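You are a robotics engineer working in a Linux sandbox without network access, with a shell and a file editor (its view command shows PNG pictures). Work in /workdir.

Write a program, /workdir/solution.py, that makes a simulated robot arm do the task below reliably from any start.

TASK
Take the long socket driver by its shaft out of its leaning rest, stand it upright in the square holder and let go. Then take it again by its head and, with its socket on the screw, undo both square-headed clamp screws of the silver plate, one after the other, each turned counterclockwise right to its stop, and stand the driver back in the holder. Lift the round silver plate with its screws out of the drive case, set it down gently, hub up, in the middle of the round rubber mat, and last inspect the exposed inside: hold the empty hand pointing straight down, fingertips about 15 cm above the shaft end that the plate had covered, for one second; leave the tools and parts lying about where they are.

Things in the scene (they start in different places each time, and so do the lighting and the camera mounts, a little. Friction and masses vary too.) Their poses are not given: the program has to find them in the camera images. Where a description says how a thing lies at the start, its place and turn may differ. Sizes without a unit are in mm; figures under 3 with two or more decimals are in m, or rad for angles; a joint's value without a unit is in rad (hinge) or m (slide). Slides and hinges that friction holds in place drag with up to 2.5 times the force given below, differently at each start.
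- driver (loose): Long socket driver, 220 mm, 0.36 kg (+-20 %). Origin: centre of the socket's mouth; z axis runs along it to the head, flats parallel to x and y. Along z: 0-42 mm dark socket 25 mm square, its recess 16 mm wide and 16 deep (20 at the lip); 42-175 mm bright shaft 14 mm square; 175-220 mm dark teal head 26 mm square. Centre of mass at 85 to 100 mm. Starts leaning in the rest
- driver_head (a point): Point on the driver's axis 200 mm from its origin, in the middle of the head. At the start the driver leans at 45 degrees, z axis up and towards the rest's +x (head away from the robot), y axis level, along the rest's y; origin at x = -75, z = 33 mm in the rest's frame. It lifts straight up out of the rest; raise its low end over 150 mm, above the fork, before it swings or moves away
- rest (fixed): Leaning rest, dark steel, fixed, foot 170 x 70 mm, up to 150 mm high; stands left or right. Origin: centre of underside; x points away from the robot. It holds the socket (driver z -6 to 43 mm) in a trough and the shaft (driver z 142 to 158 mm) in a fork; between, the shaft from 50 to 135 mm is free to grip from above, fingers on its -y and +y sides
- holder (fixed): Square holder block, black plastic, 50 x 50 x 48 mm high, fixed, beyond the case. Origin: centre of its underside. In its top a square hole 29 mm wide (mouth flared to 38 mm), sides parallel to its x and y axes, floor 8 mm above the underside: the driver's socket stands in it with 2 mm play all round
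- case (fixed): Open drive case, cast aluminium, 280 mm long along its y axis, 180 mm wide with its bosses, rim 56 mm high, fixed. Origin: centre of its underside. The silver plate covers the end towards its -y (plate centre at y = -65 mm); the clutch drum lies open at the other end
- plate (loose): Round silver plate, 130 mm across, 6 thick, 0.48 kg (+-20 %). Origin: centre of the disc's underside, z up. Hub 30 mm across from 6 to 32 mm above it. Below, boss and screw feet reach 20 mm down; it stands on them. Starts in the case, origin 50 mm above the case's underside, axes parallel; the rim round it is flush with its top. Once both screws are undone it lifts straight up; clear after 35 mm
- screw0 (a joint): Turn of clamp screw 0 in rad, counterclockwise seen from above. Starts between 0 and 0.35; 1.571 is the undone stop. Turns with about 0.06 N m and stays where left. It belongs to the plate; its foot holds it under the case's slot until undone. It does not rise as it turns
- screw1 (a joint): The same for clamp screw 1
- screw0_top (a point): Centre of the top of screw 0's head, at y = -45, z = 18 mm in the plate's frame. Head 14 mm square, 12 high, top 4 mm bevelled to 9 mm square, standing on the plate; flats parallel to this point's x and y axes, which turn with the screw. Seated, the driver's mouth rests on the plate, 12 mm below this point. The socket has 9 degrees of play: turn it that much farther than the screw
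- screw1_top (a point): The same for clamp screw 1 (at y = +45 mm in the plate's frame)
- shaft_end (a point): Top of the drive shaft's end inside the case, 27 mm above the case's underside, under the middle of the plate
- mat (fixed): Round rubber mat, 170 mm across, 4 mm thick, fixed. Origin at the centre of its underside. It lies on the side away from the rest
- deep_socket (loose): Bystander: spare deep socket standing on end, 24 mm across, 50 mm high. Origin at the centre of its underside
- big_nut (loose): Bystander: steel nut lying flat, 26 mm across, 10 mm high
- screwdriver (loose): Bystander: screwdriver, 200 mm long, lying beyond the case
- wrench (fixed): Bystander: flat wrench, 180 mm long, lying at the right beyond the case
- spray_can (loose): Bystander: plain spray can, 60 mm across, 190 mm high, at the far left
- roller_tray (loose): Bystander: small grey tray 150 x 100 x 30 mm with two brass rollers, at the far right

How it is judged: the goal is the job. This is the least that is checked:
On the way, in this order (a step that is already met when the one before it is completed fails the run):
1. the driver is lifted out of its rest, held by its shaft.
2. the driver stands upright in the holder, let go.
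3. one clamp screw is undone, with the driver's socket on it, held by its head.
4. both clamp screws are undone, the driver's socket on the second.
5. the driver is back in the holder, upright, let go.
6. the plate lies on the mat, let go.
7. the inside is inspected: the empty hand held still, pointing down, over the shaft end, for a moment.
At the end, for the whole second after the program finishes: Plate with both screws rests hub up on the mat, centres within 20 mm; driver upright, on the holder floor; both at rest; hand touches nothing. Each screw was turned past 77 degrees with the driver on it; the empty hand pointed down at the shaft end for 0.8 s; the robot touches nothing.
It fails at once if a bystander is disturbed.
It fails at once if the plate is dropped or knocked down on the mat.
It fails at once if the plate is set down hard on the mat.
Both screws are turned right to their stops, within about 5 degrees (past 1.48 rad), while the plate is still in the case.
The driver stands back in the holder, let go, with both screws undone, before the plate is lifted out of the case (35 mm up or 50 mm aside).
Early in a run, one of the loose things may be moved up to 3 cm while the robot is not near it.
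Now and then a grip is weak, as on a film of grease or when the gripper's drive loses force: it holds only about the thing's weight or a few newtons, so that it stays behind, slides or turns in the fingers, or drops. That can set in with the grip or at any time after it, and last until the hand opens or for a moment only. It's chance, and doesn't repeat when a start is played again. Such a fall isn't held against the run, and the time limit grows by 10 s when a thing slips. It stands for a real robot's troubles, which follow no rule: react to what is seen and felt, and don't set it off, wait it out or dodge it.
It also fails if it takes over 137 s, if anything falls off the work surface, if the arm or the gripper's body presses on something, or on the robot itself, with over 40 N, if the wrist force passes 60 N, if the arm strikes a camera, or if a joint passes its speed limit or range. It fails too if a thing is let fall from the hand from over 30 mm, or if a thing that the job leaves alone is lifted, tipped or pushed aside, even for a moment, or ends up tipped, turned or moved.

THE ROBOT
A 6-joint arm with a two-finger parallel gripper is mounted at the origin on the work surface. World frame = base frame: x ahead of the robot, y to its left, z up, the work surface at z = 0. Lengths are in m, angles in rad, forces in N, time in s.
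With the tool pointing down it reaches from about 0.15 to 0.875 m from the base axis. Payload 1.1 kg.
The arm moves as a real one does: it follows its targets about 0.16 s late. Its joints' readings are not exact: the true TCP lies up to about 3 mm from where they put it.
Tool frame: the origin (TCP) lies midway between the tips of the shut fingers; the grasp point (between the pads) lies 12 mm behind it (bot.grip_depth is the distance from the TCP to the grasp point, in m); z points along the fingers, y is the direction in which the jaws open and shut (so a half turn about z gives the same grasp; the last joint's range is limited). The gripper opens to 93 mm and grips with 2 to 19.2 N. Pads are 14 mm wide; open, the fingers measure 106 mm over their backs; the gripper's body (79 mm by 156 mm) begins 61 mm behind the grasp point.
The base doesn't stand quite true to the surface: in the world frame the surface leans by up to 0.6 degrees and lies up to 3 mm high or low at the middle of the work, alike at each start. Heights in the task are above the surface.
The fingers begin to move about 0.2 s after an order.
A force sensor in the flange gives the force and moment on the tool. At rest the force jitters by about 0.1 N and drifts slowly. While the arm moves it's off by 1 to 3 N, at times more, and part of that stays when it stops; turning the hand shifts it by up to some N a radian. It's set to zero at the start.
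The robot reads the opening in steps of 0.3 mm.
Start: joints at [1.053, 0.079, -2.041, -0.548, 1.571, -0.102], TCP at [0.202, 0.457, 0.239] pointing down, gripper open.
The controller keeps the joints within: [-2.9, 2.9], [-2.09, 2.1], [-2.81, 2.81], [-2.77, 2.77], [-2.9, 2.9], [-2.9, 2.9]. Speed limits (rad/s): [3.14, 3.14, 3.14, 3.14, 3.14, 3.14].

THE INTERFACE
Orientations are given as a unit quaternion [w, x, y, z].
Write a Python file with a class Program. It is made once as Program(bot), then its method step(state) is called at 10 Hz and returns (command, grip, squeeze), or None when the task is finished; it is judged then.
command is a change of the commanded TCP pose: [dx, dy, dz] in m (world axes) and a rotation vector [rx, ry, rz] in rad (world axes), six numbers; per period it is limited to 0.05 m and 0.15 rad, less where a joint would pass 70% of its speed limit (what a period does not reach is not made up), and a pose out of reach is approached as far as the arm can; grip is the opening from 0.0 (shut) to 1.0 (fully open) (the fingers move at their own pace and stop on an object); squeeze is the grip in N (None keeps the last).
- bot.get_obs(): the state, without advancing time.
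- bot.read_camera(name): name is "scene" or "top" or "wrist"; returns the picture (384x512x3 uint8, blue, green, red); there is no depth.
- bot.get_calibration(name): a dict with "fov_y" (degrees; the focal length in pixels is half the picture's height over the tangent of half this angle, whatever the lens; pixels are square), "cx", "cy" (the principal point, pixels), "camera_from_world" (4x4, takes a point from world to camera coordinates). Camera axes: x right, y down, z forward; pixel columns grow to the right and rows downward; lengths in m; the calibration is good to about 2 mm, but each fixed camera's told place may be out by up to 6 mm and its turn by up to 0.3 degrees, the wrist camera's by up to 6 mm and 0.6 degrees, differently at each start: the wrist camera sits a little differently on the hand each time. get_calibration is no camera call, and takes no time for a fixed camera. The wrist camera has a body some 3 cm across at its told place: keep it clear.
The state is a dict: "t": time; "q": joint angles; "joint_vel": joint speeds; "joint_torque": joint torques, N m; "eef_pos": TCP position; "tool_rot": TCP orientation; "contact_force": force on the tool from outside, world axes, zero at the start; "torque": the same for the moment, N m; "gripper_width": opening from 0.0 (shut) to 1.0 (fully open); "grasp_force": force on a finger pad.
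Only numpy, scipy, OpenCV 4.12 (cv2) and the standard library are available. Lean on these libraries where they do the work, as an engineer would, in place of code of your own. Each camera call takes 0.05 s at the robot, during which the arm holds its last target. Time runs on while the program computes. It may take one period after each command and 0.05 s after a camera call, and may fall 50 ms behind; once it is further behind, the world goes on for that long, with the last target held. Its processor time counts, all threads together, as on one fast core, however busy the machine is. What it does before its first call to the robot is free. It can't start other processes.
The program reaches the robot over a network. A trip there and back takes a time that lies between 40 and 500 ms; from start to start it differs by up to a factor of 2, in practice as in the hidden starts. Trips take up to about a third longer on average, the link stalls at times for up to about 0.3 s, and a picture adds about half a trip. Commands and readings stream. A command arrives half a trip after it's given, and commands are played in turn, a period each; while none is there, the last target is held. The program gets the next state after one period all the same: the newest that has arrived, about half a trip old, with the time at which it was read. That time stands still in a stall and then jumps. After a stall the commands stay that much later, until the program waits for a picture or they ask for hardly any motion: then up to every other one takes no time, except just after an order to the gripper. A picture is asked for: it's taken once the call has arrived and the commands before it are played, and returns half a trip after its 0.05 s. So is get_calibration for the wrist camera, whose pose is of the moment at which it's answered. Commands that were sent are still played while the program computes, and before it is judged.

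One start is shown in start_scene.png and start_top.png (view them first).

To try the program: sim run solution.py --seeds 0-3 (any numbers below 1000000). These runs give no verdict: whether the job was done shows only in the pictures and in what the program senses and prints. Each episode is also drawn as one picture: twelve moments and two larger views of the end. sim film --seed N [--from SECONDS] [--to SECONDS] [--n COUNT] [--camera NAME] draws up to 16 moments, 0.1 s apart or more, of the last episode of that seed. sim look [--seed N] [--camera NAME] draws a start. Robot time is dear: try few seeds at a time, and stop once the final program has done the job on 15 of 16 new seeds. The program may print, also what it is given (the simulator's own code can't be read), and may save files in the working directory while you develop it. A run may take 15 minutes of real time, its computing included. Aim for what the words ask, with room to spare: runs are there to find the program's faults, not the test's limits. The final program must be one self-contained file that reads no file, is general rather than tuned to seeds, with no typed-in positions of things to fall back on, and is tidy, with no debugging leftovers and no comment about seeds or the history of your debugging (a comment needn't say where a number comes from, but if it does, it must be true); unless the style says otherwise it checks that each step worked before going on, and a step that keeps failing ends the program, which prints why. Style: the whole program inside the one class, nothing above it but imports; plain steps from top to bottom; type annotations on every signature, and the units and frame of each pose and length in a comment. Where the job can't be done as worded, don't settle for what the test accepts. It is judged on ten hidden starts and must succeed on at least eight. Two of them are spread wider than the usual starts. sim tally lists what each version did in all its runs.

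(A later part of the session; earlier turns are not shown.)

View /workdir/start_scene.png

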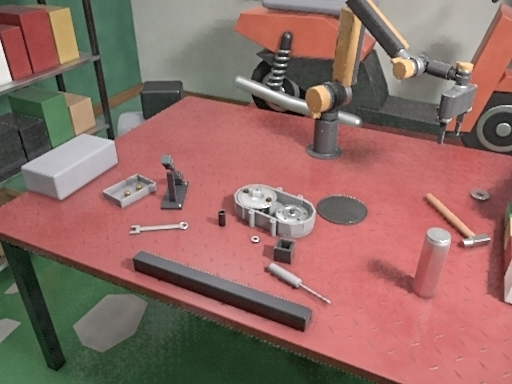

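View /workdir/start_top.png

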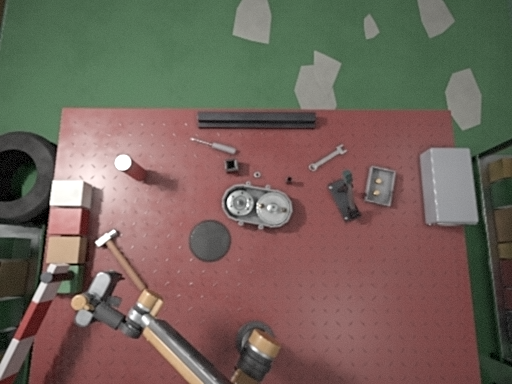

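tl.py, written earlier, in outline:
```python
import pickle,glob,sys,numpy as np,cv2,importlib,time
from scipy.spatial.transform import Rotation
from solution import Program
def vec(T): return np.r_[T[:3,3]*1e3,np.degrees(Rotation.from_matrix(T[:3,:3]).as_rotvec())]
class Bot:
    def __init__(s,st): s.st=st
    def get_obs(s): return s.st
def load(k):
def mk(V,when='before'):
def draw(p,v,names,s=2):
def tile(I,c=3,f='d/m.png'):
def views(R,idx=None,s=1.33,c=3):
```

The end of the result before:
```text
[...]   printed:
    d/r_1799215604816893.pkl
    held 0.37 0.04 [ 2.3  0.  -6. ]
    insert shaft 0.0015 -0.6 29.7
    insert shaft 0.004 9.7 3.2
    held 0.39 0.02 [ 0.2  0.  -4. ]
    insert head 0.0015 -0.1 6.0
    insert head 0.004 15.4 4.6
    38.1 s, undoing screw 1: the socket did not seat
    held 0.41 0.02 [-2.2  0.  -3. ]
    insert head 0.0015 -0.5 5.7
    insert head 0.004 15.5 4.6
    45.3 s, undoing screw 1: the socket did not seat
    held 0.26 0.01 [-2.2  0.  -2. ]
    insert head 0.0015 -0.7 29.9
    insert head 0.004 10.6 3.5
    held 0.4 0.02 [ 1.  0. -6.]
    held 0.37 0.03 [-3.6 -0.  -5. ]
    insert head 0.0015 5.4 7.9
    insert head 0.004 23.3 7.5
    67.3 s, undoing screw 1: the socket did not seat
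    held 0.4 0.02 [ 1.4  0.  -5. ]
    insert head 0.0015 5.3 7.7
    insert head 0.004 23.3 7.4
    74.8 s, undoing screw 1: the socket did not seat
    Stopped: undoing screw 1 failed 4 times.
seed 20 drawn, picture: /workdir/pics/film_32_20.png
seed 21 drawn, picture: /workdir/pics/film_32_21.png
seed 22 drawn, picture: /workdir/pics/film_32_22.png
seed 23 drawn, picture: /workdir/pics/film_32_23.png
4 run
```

```bash
cd /workdir; python3 tl.py e 815249 | tail -22; python3 tl.py v 815249; cp d/m.png d/z.png;  python3 tl.py v 824653 7 8 9 10 11 12 13 14 15 16 17 18 19 20 21 22 23 24; python3 tl.py e 824653 | grep fit; sim film --seed 21 --from 30.5 --to 43 --n 8
```

View /workdir/d/z.png

View /workdir/d/m.png

```text
12.9       close driver shaft
15.8     put_in_holder
18.1       fit v5 1.0 holder [677.1, 34.5, -3.0, 0.3, 0.1, 8.8]
20.1       insert 0.03
23.4       release
24.3     find_driver
26.6       fit v6 0.86 driver [676.6, 35.3, 6.4, 0.6, 0.3, 7.7]
26.6 undo_screws
26.6   attempt undoing screw 1 1
26.6     undo 1
26.6       find_driver
26.6       take_head
26.6         grip_head
27.7           close driver head
30.7           INJECT
31.1       align plate 0.02
32.4         !! Setback('the head slipped out of the fingers')
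32.4     undo 1
32.4       find_driver
34.1         fit v8 0.63 driver [684.0, 28.2, 6.3, 0.4, 0.5, 2.8]
34.1         seek_driver
34.1           rise 0.3
8.1     fit v3 0.93 case [517.0, -57.0, -2.8, 0.3, 0.2, 3.6]
8.1     fit v3 0.92 holder [687.3, 47.5, -3.3, 0.3, 0.2, -0.0]
11.0       fit v4 0.81 driver [449.3, 154.0, 31.3, -3.8, 44.9, 8.9]
18.1       fit v5 0.94 holder [686.8, 51.4, -3.3, 0.3, 0.2, 1.1]
26.5       fit v6 0.78 driver [687.9, 52.3, 6.1, 0.4, 0.2, 0.7]
32.5         fit v7 0.85 driver [519.1, -77.5, 73.1, 0.2, 0.2, 12.9]
32.5         fit v7 0.94 plate [522.4, -122.7, 46.9, 0.3, 0.2, 3.6]
46.6       fit v8 0.91 plate [523.3, -123.2, 46.9, 0.3, 0.1, 7.6]
48.5         fit v9 0.58 driver [524.3, -77.1, 73.4, 0.8, -1.5, -6.3]
48.5         fit v9 0.96 plate [522.5, -122.8, 46.9, 0.3, 0.1, 7.9]
49.8         fit v10 0.82 driver [509.5, -76.5, 73.0, 0.7, 2.4, -6.4]
49.8         fit v10 0.95 plate [522.4, -123.0, 46.9, 0.3, 0.2, 7.5]
51.1         fit v11 0.83 driver [516.3, -78.0, 73.2, 0.4, 0.6, -4.0]
51.1         fit v11 0.95 plate [522.7, -123.0, 46.9, 0.3, 0.1, 7.6]
61.9         fit v12 0.91 driver [526.3, -169.3, 73.0, 0.0, 0.8, 21.0]
61.9         fit v12 0.93 plate [525.2, -123.6, 47.0, 0.3, 0.1, 14.3]
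63.4         fit v13 0.83 driver [536.8, -166.8, 72.4, 0.5, -0.1, 27.6]
63.4         fit v13 0.96 plate [525.4, -123.2, 47.0, 0.3, 0.1, 14.3]
76.3           fit v14 0.75 driver [677.1, 51.7, 57.2, 0.4, 3.1, 3.4]
76.3           fit v14 0.84 holder [686.6, 49.9, -3.4, 0.3, 0.2, 0.4]
77.7           fit v15 0.77 driver [688.7, 50.0, 56.4, 0.2, -0.7, 0.6]
77.7           fit v15 0.86 holder [687.0, 50.0, -3.4, 0.3, 0.2, 0.4]
82.0           fit v16 0.78 driver [684.2, 49.5, 56.9, 0.3, 1.0, 0.9]
82.0           fit v16 0.81 holder [686.6, 50.0, -3.4, 0.3, 0.2, 0.3]
86.2           fit v17 0.77 driver [686.7, 49.9, 56.6, 0.2, 0.1, 0.0]
86.2           fit v17 0.83 holder [686.6, 50.1, -3.4, 0.3, 0.2, 0.2]
91.8         fit v18 0.78 driver [688.2, 48.7, 7.2, 0.5, 0.3, -0.8]
94.9       fit v19 0.92 plate [521.7, -124.4, 47.3, 0.3, 0.1, 18.8]
100.8       fit v20 0.4 plate [522.3, -127.7, 47.3, 0.3, 0.1, 24.4]
102.3       fit v21 0.65 plate [515.4, 5.2, 59.6, 7.9, 2.7, 8.1]
104.4       fit v22 0.48 plate [514.4, 8.7, 55.0, 11.3, -4.4, 8.3]
105.5       fit v23 0.38 plate [512.3, 12.4, 55.1, 11.5, -3.6, 0.5]
106.9       fit v24 0.62 plate [504.0, 25.7, 45.7, -17.4, -19.1, 22.1]
108.7       fit v25 0.54 plate [502.2, 26.7, 43.2, -15.3, -15.7, 24.6]
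110.0       fit v26 0.45 plate [502.6, 22.4, 44.9, -15.1, -15.9, 23.3]
111.5       fit v27 0.64 plate [500.3, 26.2, 44.4, -19.5, -8.5, 39.2]
113.2       fit v28 0.51 plate [502.0, 28.3, 35.7, -15.6, -12.5, 38.5]
picture: /workdir/pics/part_1_21.png
```

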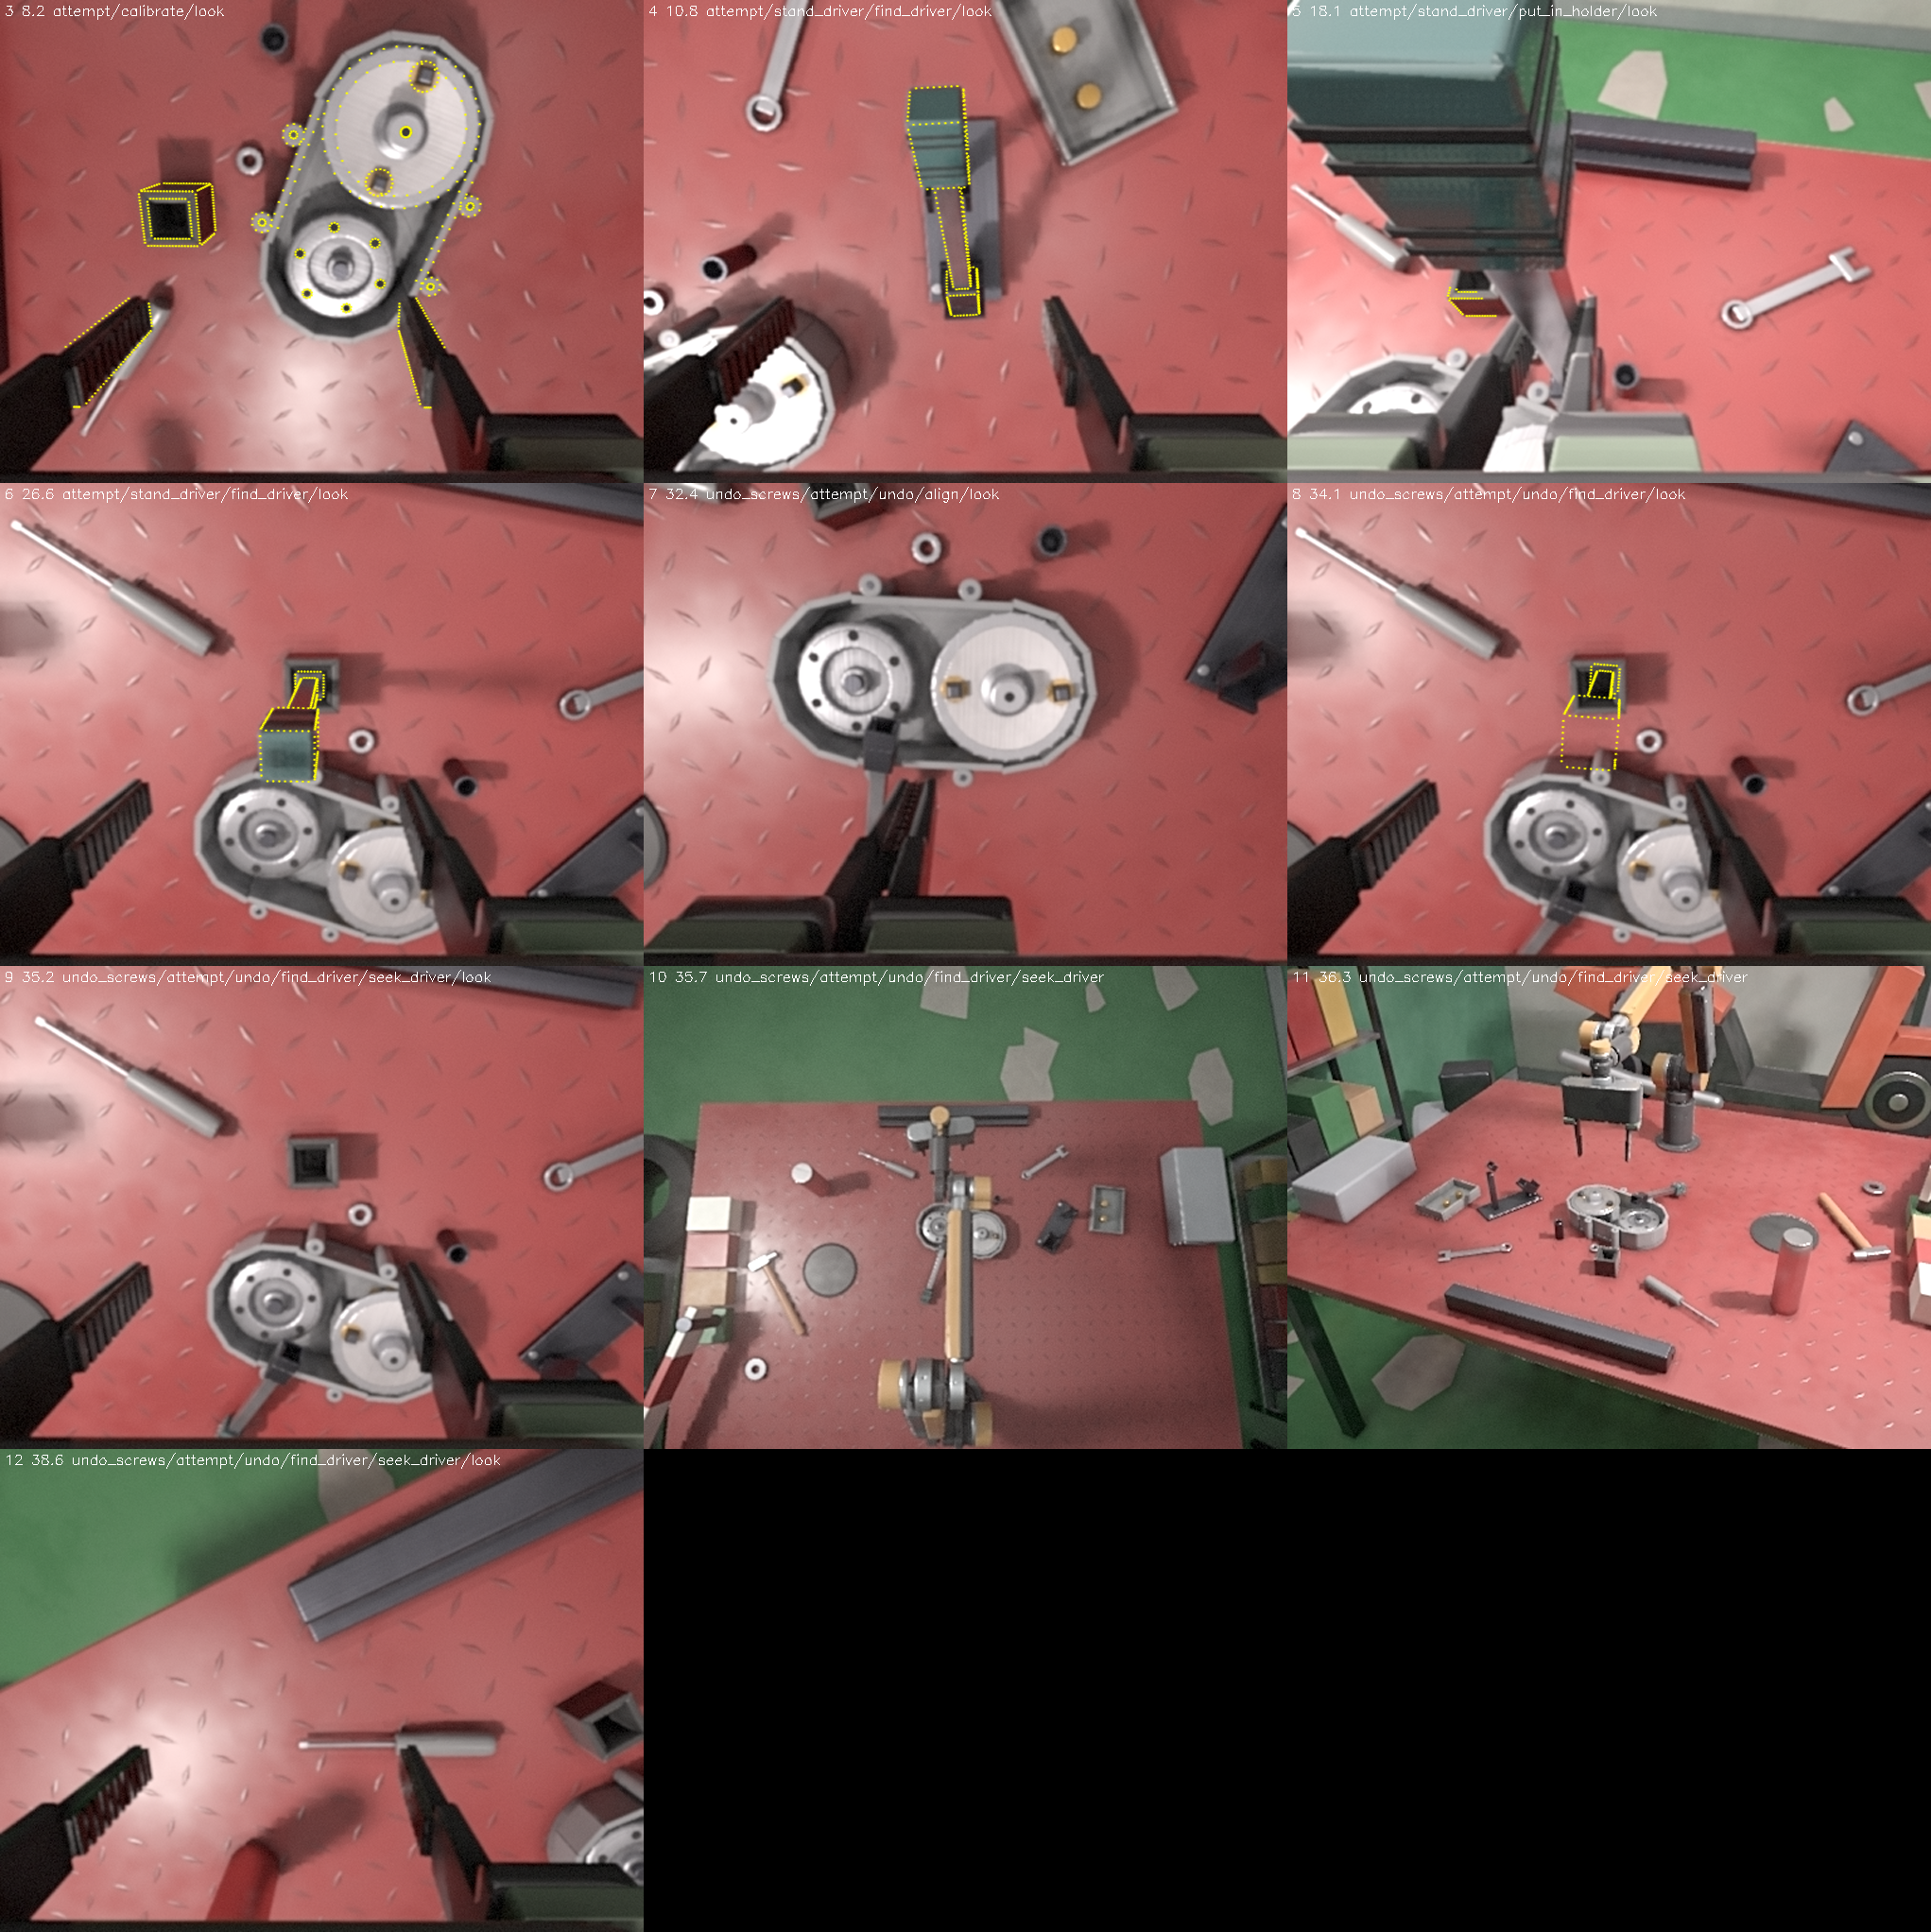

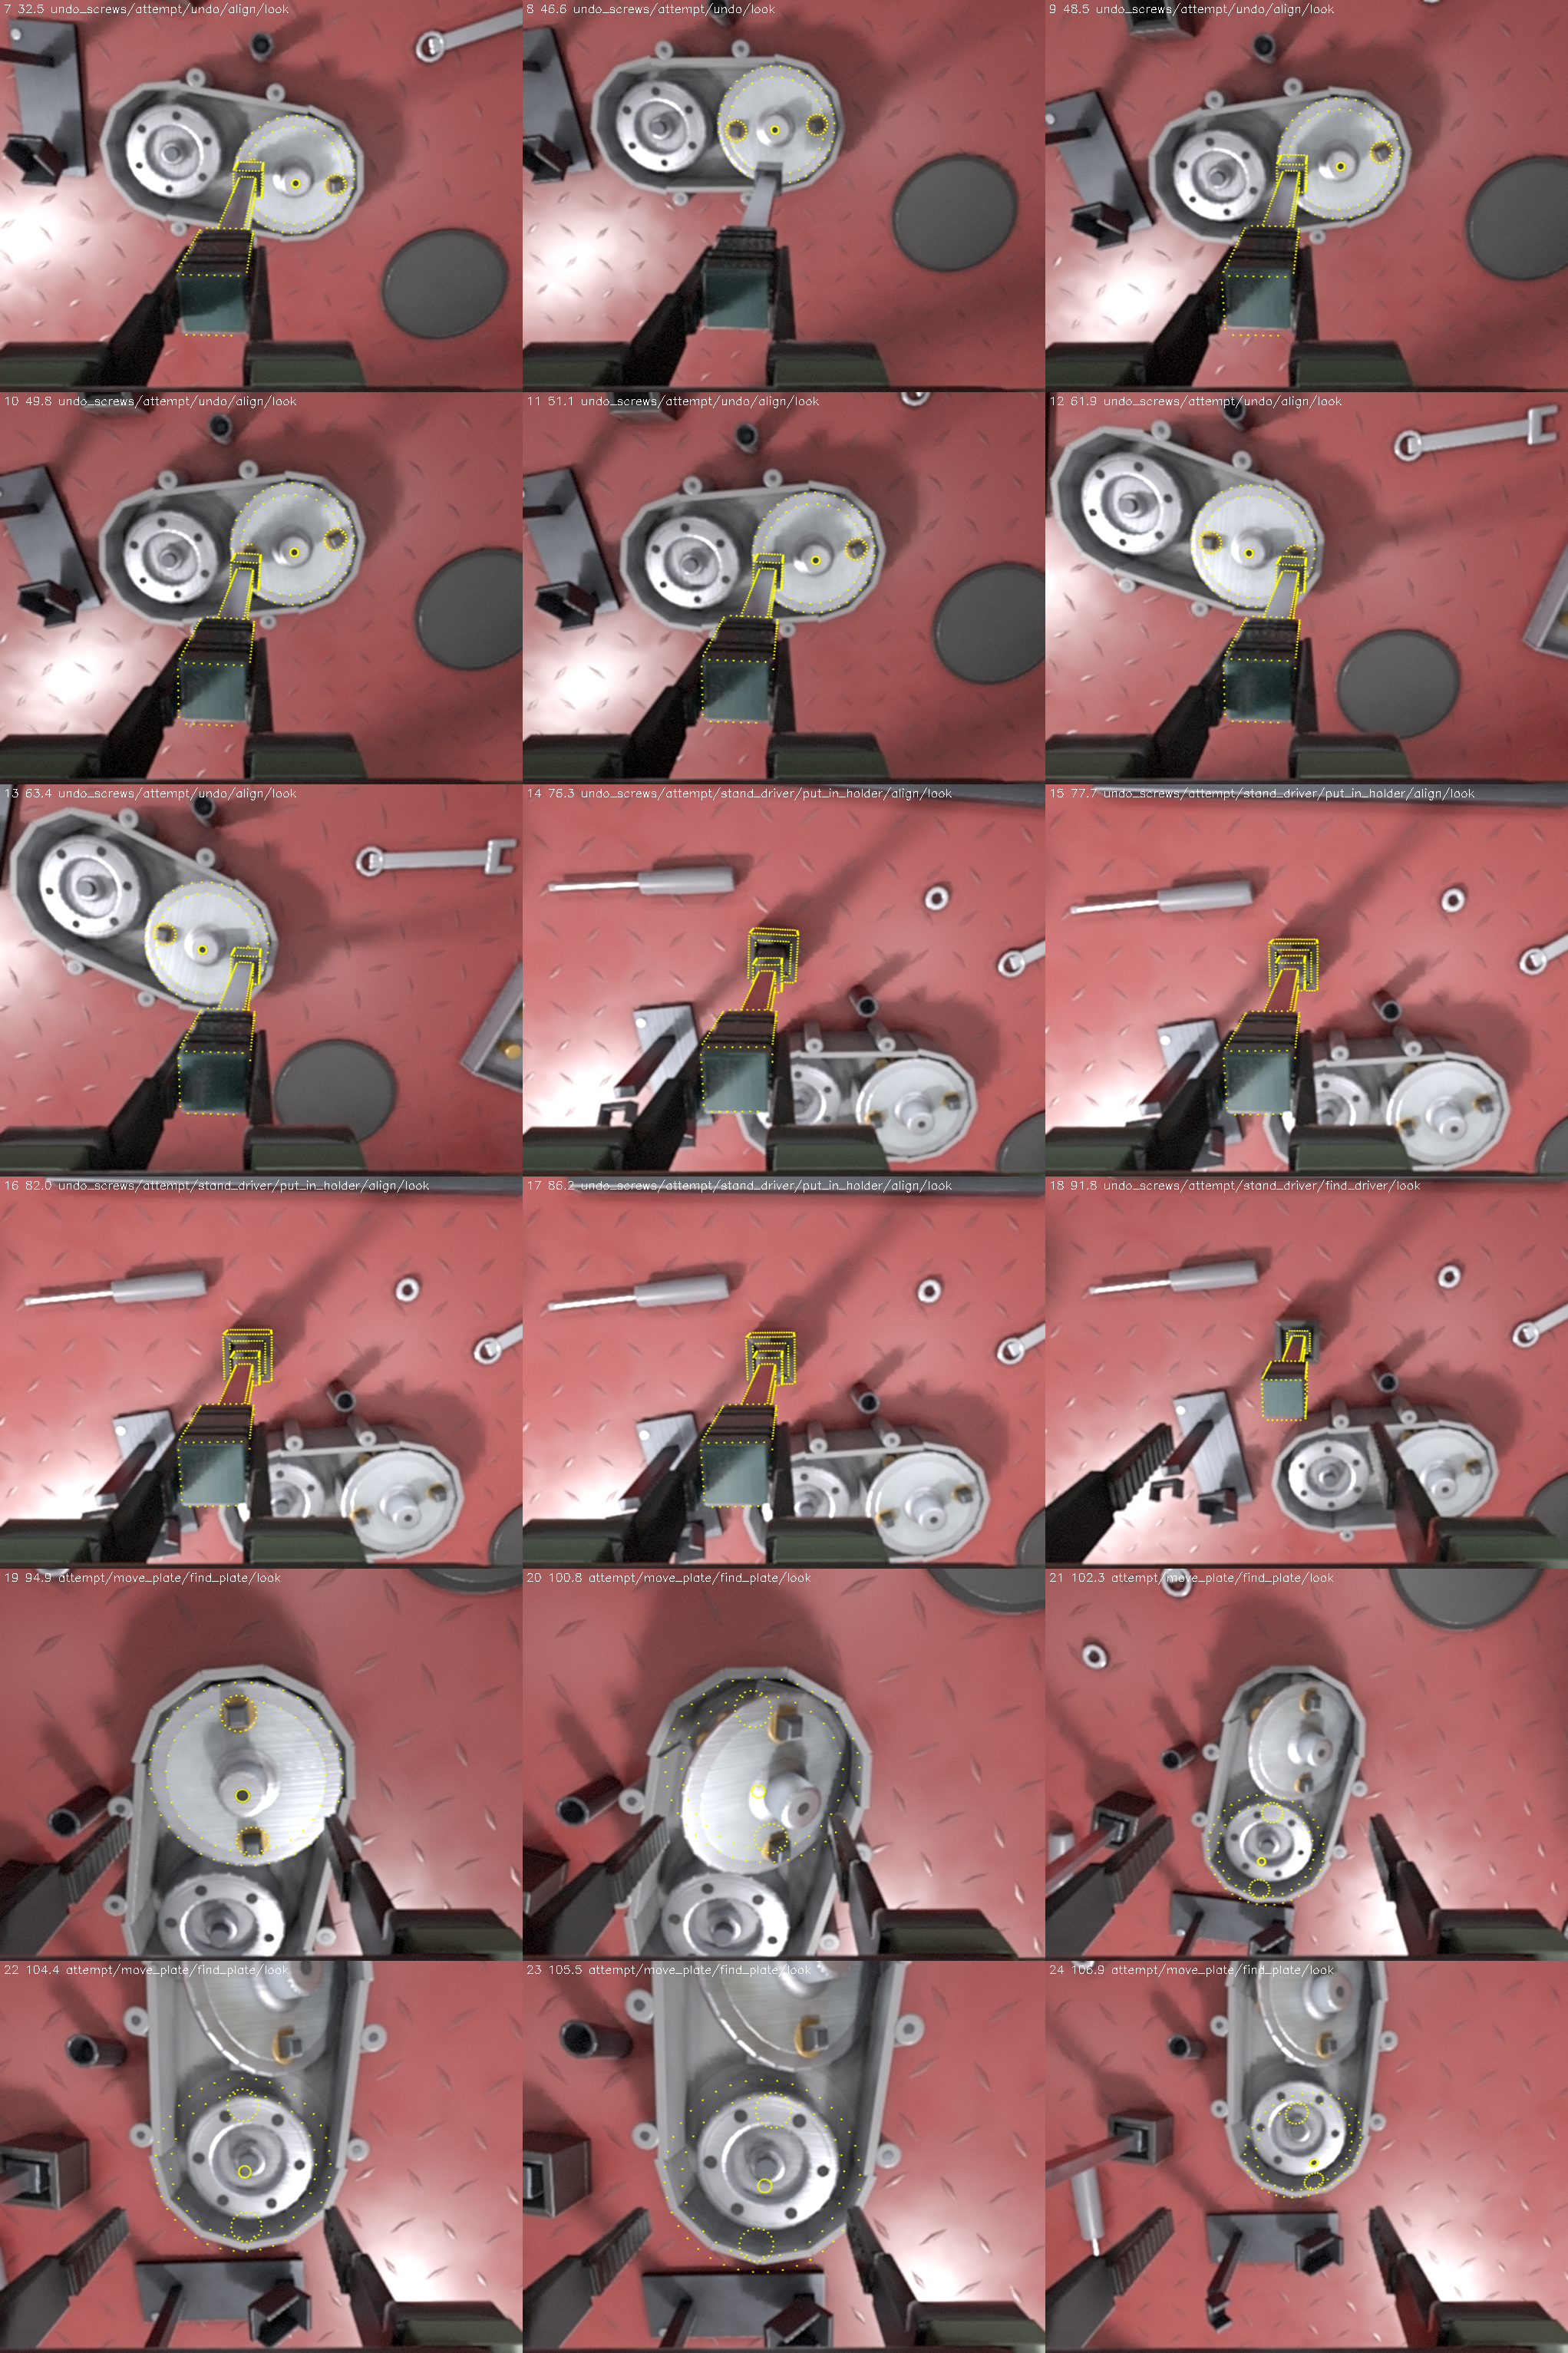

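```bash
cd /workdir; python3 - <<'E'
from tl import *
R=load(824653);I=[]
for i in (14,15,16,17):
    p,v=mk(R['V'][i],'after');print(vec(np.linalg.inv(v.tool)@p.pose['driver']))
    for n in (['driver'],[]):
        o=draw(p,v,n,7);o=np.clip(255*(o/255.)**.6,0,255).astype(np.uint8);I.append(o[950:1750,1400:1950])
tile(I[::2]+I[1::2],4)
E
python3 tl.py t 824653 77.5 80.5 2; python3 tl.py t 824653 96.3 100 1; python3 tl.py t 814958 45.5 48.6 3
```

View /workdir/d/m.png

```text
[ -11.94   -3.79  181.53 -178.52   -0.86   -6.93]
[  -9.74   -3.45  181.69 -178.64   -0.59   -5.5 ]
[ -12.76   -3.56  181.49 -178.54    0.34   -6.83]
[ -12.73   -3.49  181.5  -178.59   -0.13   -6.75]
77.89 [684.88  49.5  238.33] tz238.2 yaw1.0 F [-0.02  2.66 -3.1 ] M [8.92 9.64 6.93] w26.0 g19.0 river/put_in_holder/insert/carry_to/move
78.11 [684.88  49.45 238.33] tz233.9 yaw1.0 F [-0.09  2.49 -3.24] M [8.94 8.38 5.92] w26.0 g19.0 river/put_in_holder/insert/carry_to/move
78.30 [684.97  49.26 239.4 ] tz227.6 yaw0.8 F [-0.59  2.98 -3.41] M [8.18 9.45 6.75] w26.0 g19.0 river/put_in_holder/insert/carry_to/move
78.50 [685.94  49.15 238.43] tz221.3 yaw0.7 F [-0.28  3.01 -3.42] M [9.69 5.74 8.22] w26.0 g19.0 river/put_in_holder/insert/carry_to/move
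78.74 [686.6   49.21 233.84] tz217.0 yaw0.7 F [-0.24  3.02 -3.56] M [8.23 7.42 5.81] w26.0 g19.0 river/put_in_holder/insert/carry_to/move
78.93 [686.45  49.2  228.17] tz216.6 yaw0.7 F [-0.33  3.32  1.02] M [ 9.54 16.84  6.34] w26.0 g19.0 _driver/put_in_holder/insert/settle/wait
79.13 [689.19  49.34 228.23] tz218.5 yaw0.7 F [-2.16  2.49 11.24] M [12.11 48.79  6.51] w26.0 g19.1 t/stand_driver/put_in_holder/insert/move
79.69 [691.32  49.35 228.29] tz231.6 yaw0.7 F [-2.97  2.71 15.85] M [ 8.82 48.15  6.11] w25.7 g19.2 t/stand_driver/put_in_holder/insert/move
79.90 [691.33  49.36 228.29] tz244.7 yaw0.7 F [-2.88  2.83 15.82] M [ 8.44 49.07  5.9 ] w25.7 g19.2 t/stand_driver/put_in_holder/insert/move
80.05 [690.93  49.34 228.26] tz251.0 yaw0.7 F [-2.11  2.35 14.24] M [ 7.94 24.93  6.33] w25.7 g19.2 stand_driver/put_in_holder/carry_to/move
80.30 [684.51  49.32 228.66] tz277.2 yaw0.7 F [-0.8   2.72 -4.75] M [10.04 29.    7.78] w25.7 g19.2 stand_driver/put_in_holder/carry_to/move
96.36 [ 521.34 -124.53   62.24] tz59.3 yaw-71.2 F [2.58 4.03 0.25] M [ 6.3  -8.94 16.44] w54.9 g0.0 attempt/move_plate/take_plate/close/wait
96.42 [ 521.29 -124.49   60.21] tz59.3 yaw-71.2 F [2.08 4.14 0.05] M [ 5.6  -7.41 16.  ] w54.9 g0.0 attempt/move_plate/take_plate/close/wait
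96.50 [ 521.38 -124.53   59.15] tz59.3 yaw-71.2 F [2.36 3.62 0.64] M [ 6.15 -7.87 16.39] w54.9 g0.0 /move_plate/take_plate/close/settle/wait
96.66 [ 521.59 -124.6    58.92] tz59.3 yaw-71.2 F [2.69 3.93 0.8 ] M [ 5.63 -8.45 15.59] w43.0 g0.0 /move_plate/take_plate/close/settle/wait
96.75 [ 521.54 -124.68   58.93] tz59.9 yaw-71.2 F [0.9  3.94 2.58] M [ 5.09 17.95 16.89] w29.2 g19.2 attempt/move_plate/take_plate/move
97.19 [ 521.53 -124.68   58.89] tz61.8 yaw-71.2 F [0.32 3.77 3.47] M [ 1.22 30.49 15.09] w29.2 g19.2 attempt/move_plate/take_plate/move
97.29 [ 521.54 -124.68   58.91] tz64.3 yaw-71.2 F [-0.01  3.97  4.28] M [ 0.45 36.59 15.13] w29.2 g19.2 attempt/move_plate/take_plate/move
97.40 [ 521.55 -124.71   58.9 ] tz66.8 yaw-71.2 F [-0.25  3.87  4.65] M [ 0.34 41.31 15.11] w29.2 g19.2 attempt/move_plate/take_plate/move
97.50 [ 521.54 -124.68   58.88] tz68.7 yaw-71.2 F [-0.46  3.88  5.07] M [-0.94 44.77 15.18] w29.2 g19.2 attempt/move_plate/take_plate/move
97.60 [ 521.55 -124.68   58.9 ] tz69.3 yaw-71.2 F [-0.69  3.79  5.1 ] M [-1.93 45.1  15.51] w29.2 g19.2 attempt/move_plate/take_plate/move
97.67 [ 521.5  -124.65   58.91] tz69.3 yaw-71.2 F [4.42 1.63 0.95] M [-31.65 -41.66  15.96] w29.2 g19.2 ttempt/move_plate/take_plate/settle/wait
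97.80 [ 519.99 -123.92   59.25] tz69.3 yaw-71.2 F [ 2.37  2.75 -4.73] M [-18.11  -7.27  15.59] w29.2 g19.2 ttempt/move_plate/take_plate/settle/wait
97.90 [ 519.96 -123.92   61.79] tz69.9 yaw-71.2 F [ 2.92  2.77 -4.28] M [-12.08  -8.22  16.15] w29.2 g19.2 attempt/move_plate/take_plate/move
98.38 [ 519.12 -124.52   65.97] tz71.9 yaw-71.2 F [  4.87  -2.16 -12.91] M [-87.95 -42.63  19.2 ] w29.2 g19.2 attempt/move_plate/take_plate/move
98.48 [ 519.11 -124.52   65.97] tz75.3 yaw-71.2 F [  5.05  -2.12 -12.91] M [-88.49 -43.6   18.53] w29.2 g19.2 attempt/move_plate/take_plate/move
98.55 [ 519.12 -124.54   65.98] tz79.3 yaw-71.2 F [  5.28  -2.36 -12.96] M [-88.53 -43.69  19.08] w29.2 g19.2 attempt/move_plate/take_plate/move
98.55 [ 519.12 -124.54   65.98] tz83.3 yaw-71.2 F [  5.28  -2.36 -12.96] M [-88.53 -43.69  19.08] w29.2 g19.2 attempt/move_plate/take_plate/move
98.78 [ 519.02 -124.56   66.06] tz86.8 yaw-71.2 F [  5.01  -2.62 -13.57] M [-91.22 -46.64  19.64] w29.2 g19.2 attempt/move_plate/take_plate/move
98.88 [ 518.74 -124.72   66.4 ] tz88.8 yaw-71.3 F [  5.6   -3.14 -15.47] M [-101.44  -53.72   20.23] w29.2 g19.2 attempt/move_plate/take_plate/move
98.94 [ 518.52 -124.81   66.87] tz89.3 yaw-71.3 F [  5.19  -3.43 -15.44] M [-103.81  -51.58   19.03] w29.2 g19.2 attempt/move_plate/take_plate/move
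99.08 [ 518.1  -125.     68.07] tz91.6 yaw-71.3 F [  5.35  -4.63 -16.72] M [-120.06  -60.35   18.73] w29.2 g19.2 attempt/move_plate/take_plate/move
99.17 [ 517.45 -125.2    70.19] tz98.4 yaw-71.3 F [  5.77  -5.26 -18.6 ] M [-135.57  -59.26   19.44] w29.2 g19.2 attempt/move_plate/take_plate/move
99.24 [ 517.11 -125.41   72.24] tz107.5 yaw-71.3 F [  6.35  -6.3  -20.27] M [-150.39  -65.7    18.28] w29.2 g19.2 attempt/move_plate/take_plate/move
99.38 [ 516.61 -125.22   76.77] tz114.4 yaw-71.4 F [  9.42  -4.17 -24.96] M [-126.61 -111.03   16.96] w29.0 g18.8 attempt/move_plate/take_plate/move
99.43 [ 516.92 -124.68   78.52] tz116.6 yaw-71.4 F [  9.45  -2.25 -22.98] M [ -88.04 -124.33   19.64] w28.1 g18.7 attempt/move_plate/take_plate/move
99.59 [ 517.97 -122.35   82.79] tz116.6 yaw-71.3 F [  7.94   5.6  -18.17] M [ 37.09 -90.06  21.25] w25.2 g17.2 tempt/move_plate/lay_plate/carry_to/move
99.67 [ 518.18 -120.97   84.13] tz118.3 yaw-71.2 F [  7.04   8.85 -15.16] M [ 97.75 -82.16  16.51] w22.2 g16.3 attempt/move_plate/find_plate/move
99.79 [ 519.28 -118.46   89.21] tz120.0 yaw-71.0 F [-2.72 15.25 -3.23] M [177.84  77.78   9.86] w4.3 g4.2 attempt/move_plate/find_plate/move
99.89 [ 520.06 -120.14   97.15] tz120.0 yaw-71.0 F [-1.85  8.97  1.56] M [105.92  56.4   18.28] w0.5 g3.2 attempt/move_plate/find_plate/look/wait
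99.99 [ 522.41 -122.89  107.56] tz120.0 yaw-71.1 F [2.43 3.41 0.65] M [ 6.03 -7.03 16.65] w0.5 g0.0 attempt/move_plate/find_plate/look/wait
45.70 [629.77  73.6  262.89] tz206.3 yaw8.7 F [ 7.19 -2.3   0.59] M [-3.18 -7.6  16.19] w89.6 g0.0 ws/attempt/undo/take_head/grip_head/move
45.95 [629.83  73.73 244.54] tz190.5 yaw7.6 F [ 7.51 -2.6  -0.21] M [-4.03 -7.44 16.25] w50.6 g0.0 ws/attempt/undo/take_head/grip_head/move
46.23 [630.44  71.81 214.69] tz190.5 yaw5.7 F [ 6.99 -1.68 -0.09] M [-3.28 -8.86 16.39] w50.1 g0.0 empt/undo/take_head/grip_head/close/wait
46.59 [630.9   70.59 190.99] tz190.5 yaw4.2 F [ 7.92 -2.52  0.71] M [-5.38 -9.74 18.24] w50.1 g0.0 do/take_head/grip_head/close/settle/wait
47.27 [631.24  70.55 190.67] tz195.0 yaw4.1 F [ 7.73 -2.77  2.57] M [-16.81 -11.1   18.12] w25.7 g19.2 undo_screws/attempt/undo/take_head/move
47.54 [631.26  70.53 190.67] tz222.9 yaw4.1 F [ 7.64 -2.79  3.01] M [-16.65 -11.21  17.43] w25.7 g19.2 undo_screws/attempt/undo/take_head/move
47.88 [628.87  70.51 193.19] tz255.3 yaw4.1 F [ 7.83 -2.41 -2.76] M [ -2.82 -11.33  18.65] w25.7 g19.2 undo_screws/attempt/undo/take_head/move
48.17 [630.79  70.56 224.11] tz283.1 yaw4.1 F [ 8.82 -1.75 -3.12] M [-1.96 -9.61 18.8 ] w24.6 g19.1 undo_screws/attempt/undo/take_head/move
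48.47 [631.24  70.58 257.14] tz268.0 yaw4.1 F [ 7.27 -2.19  0.39] M [-3.22 -9.79 16.67] w0.5 g0.0 crews/attempt/undo/find_driver/look/wait
```

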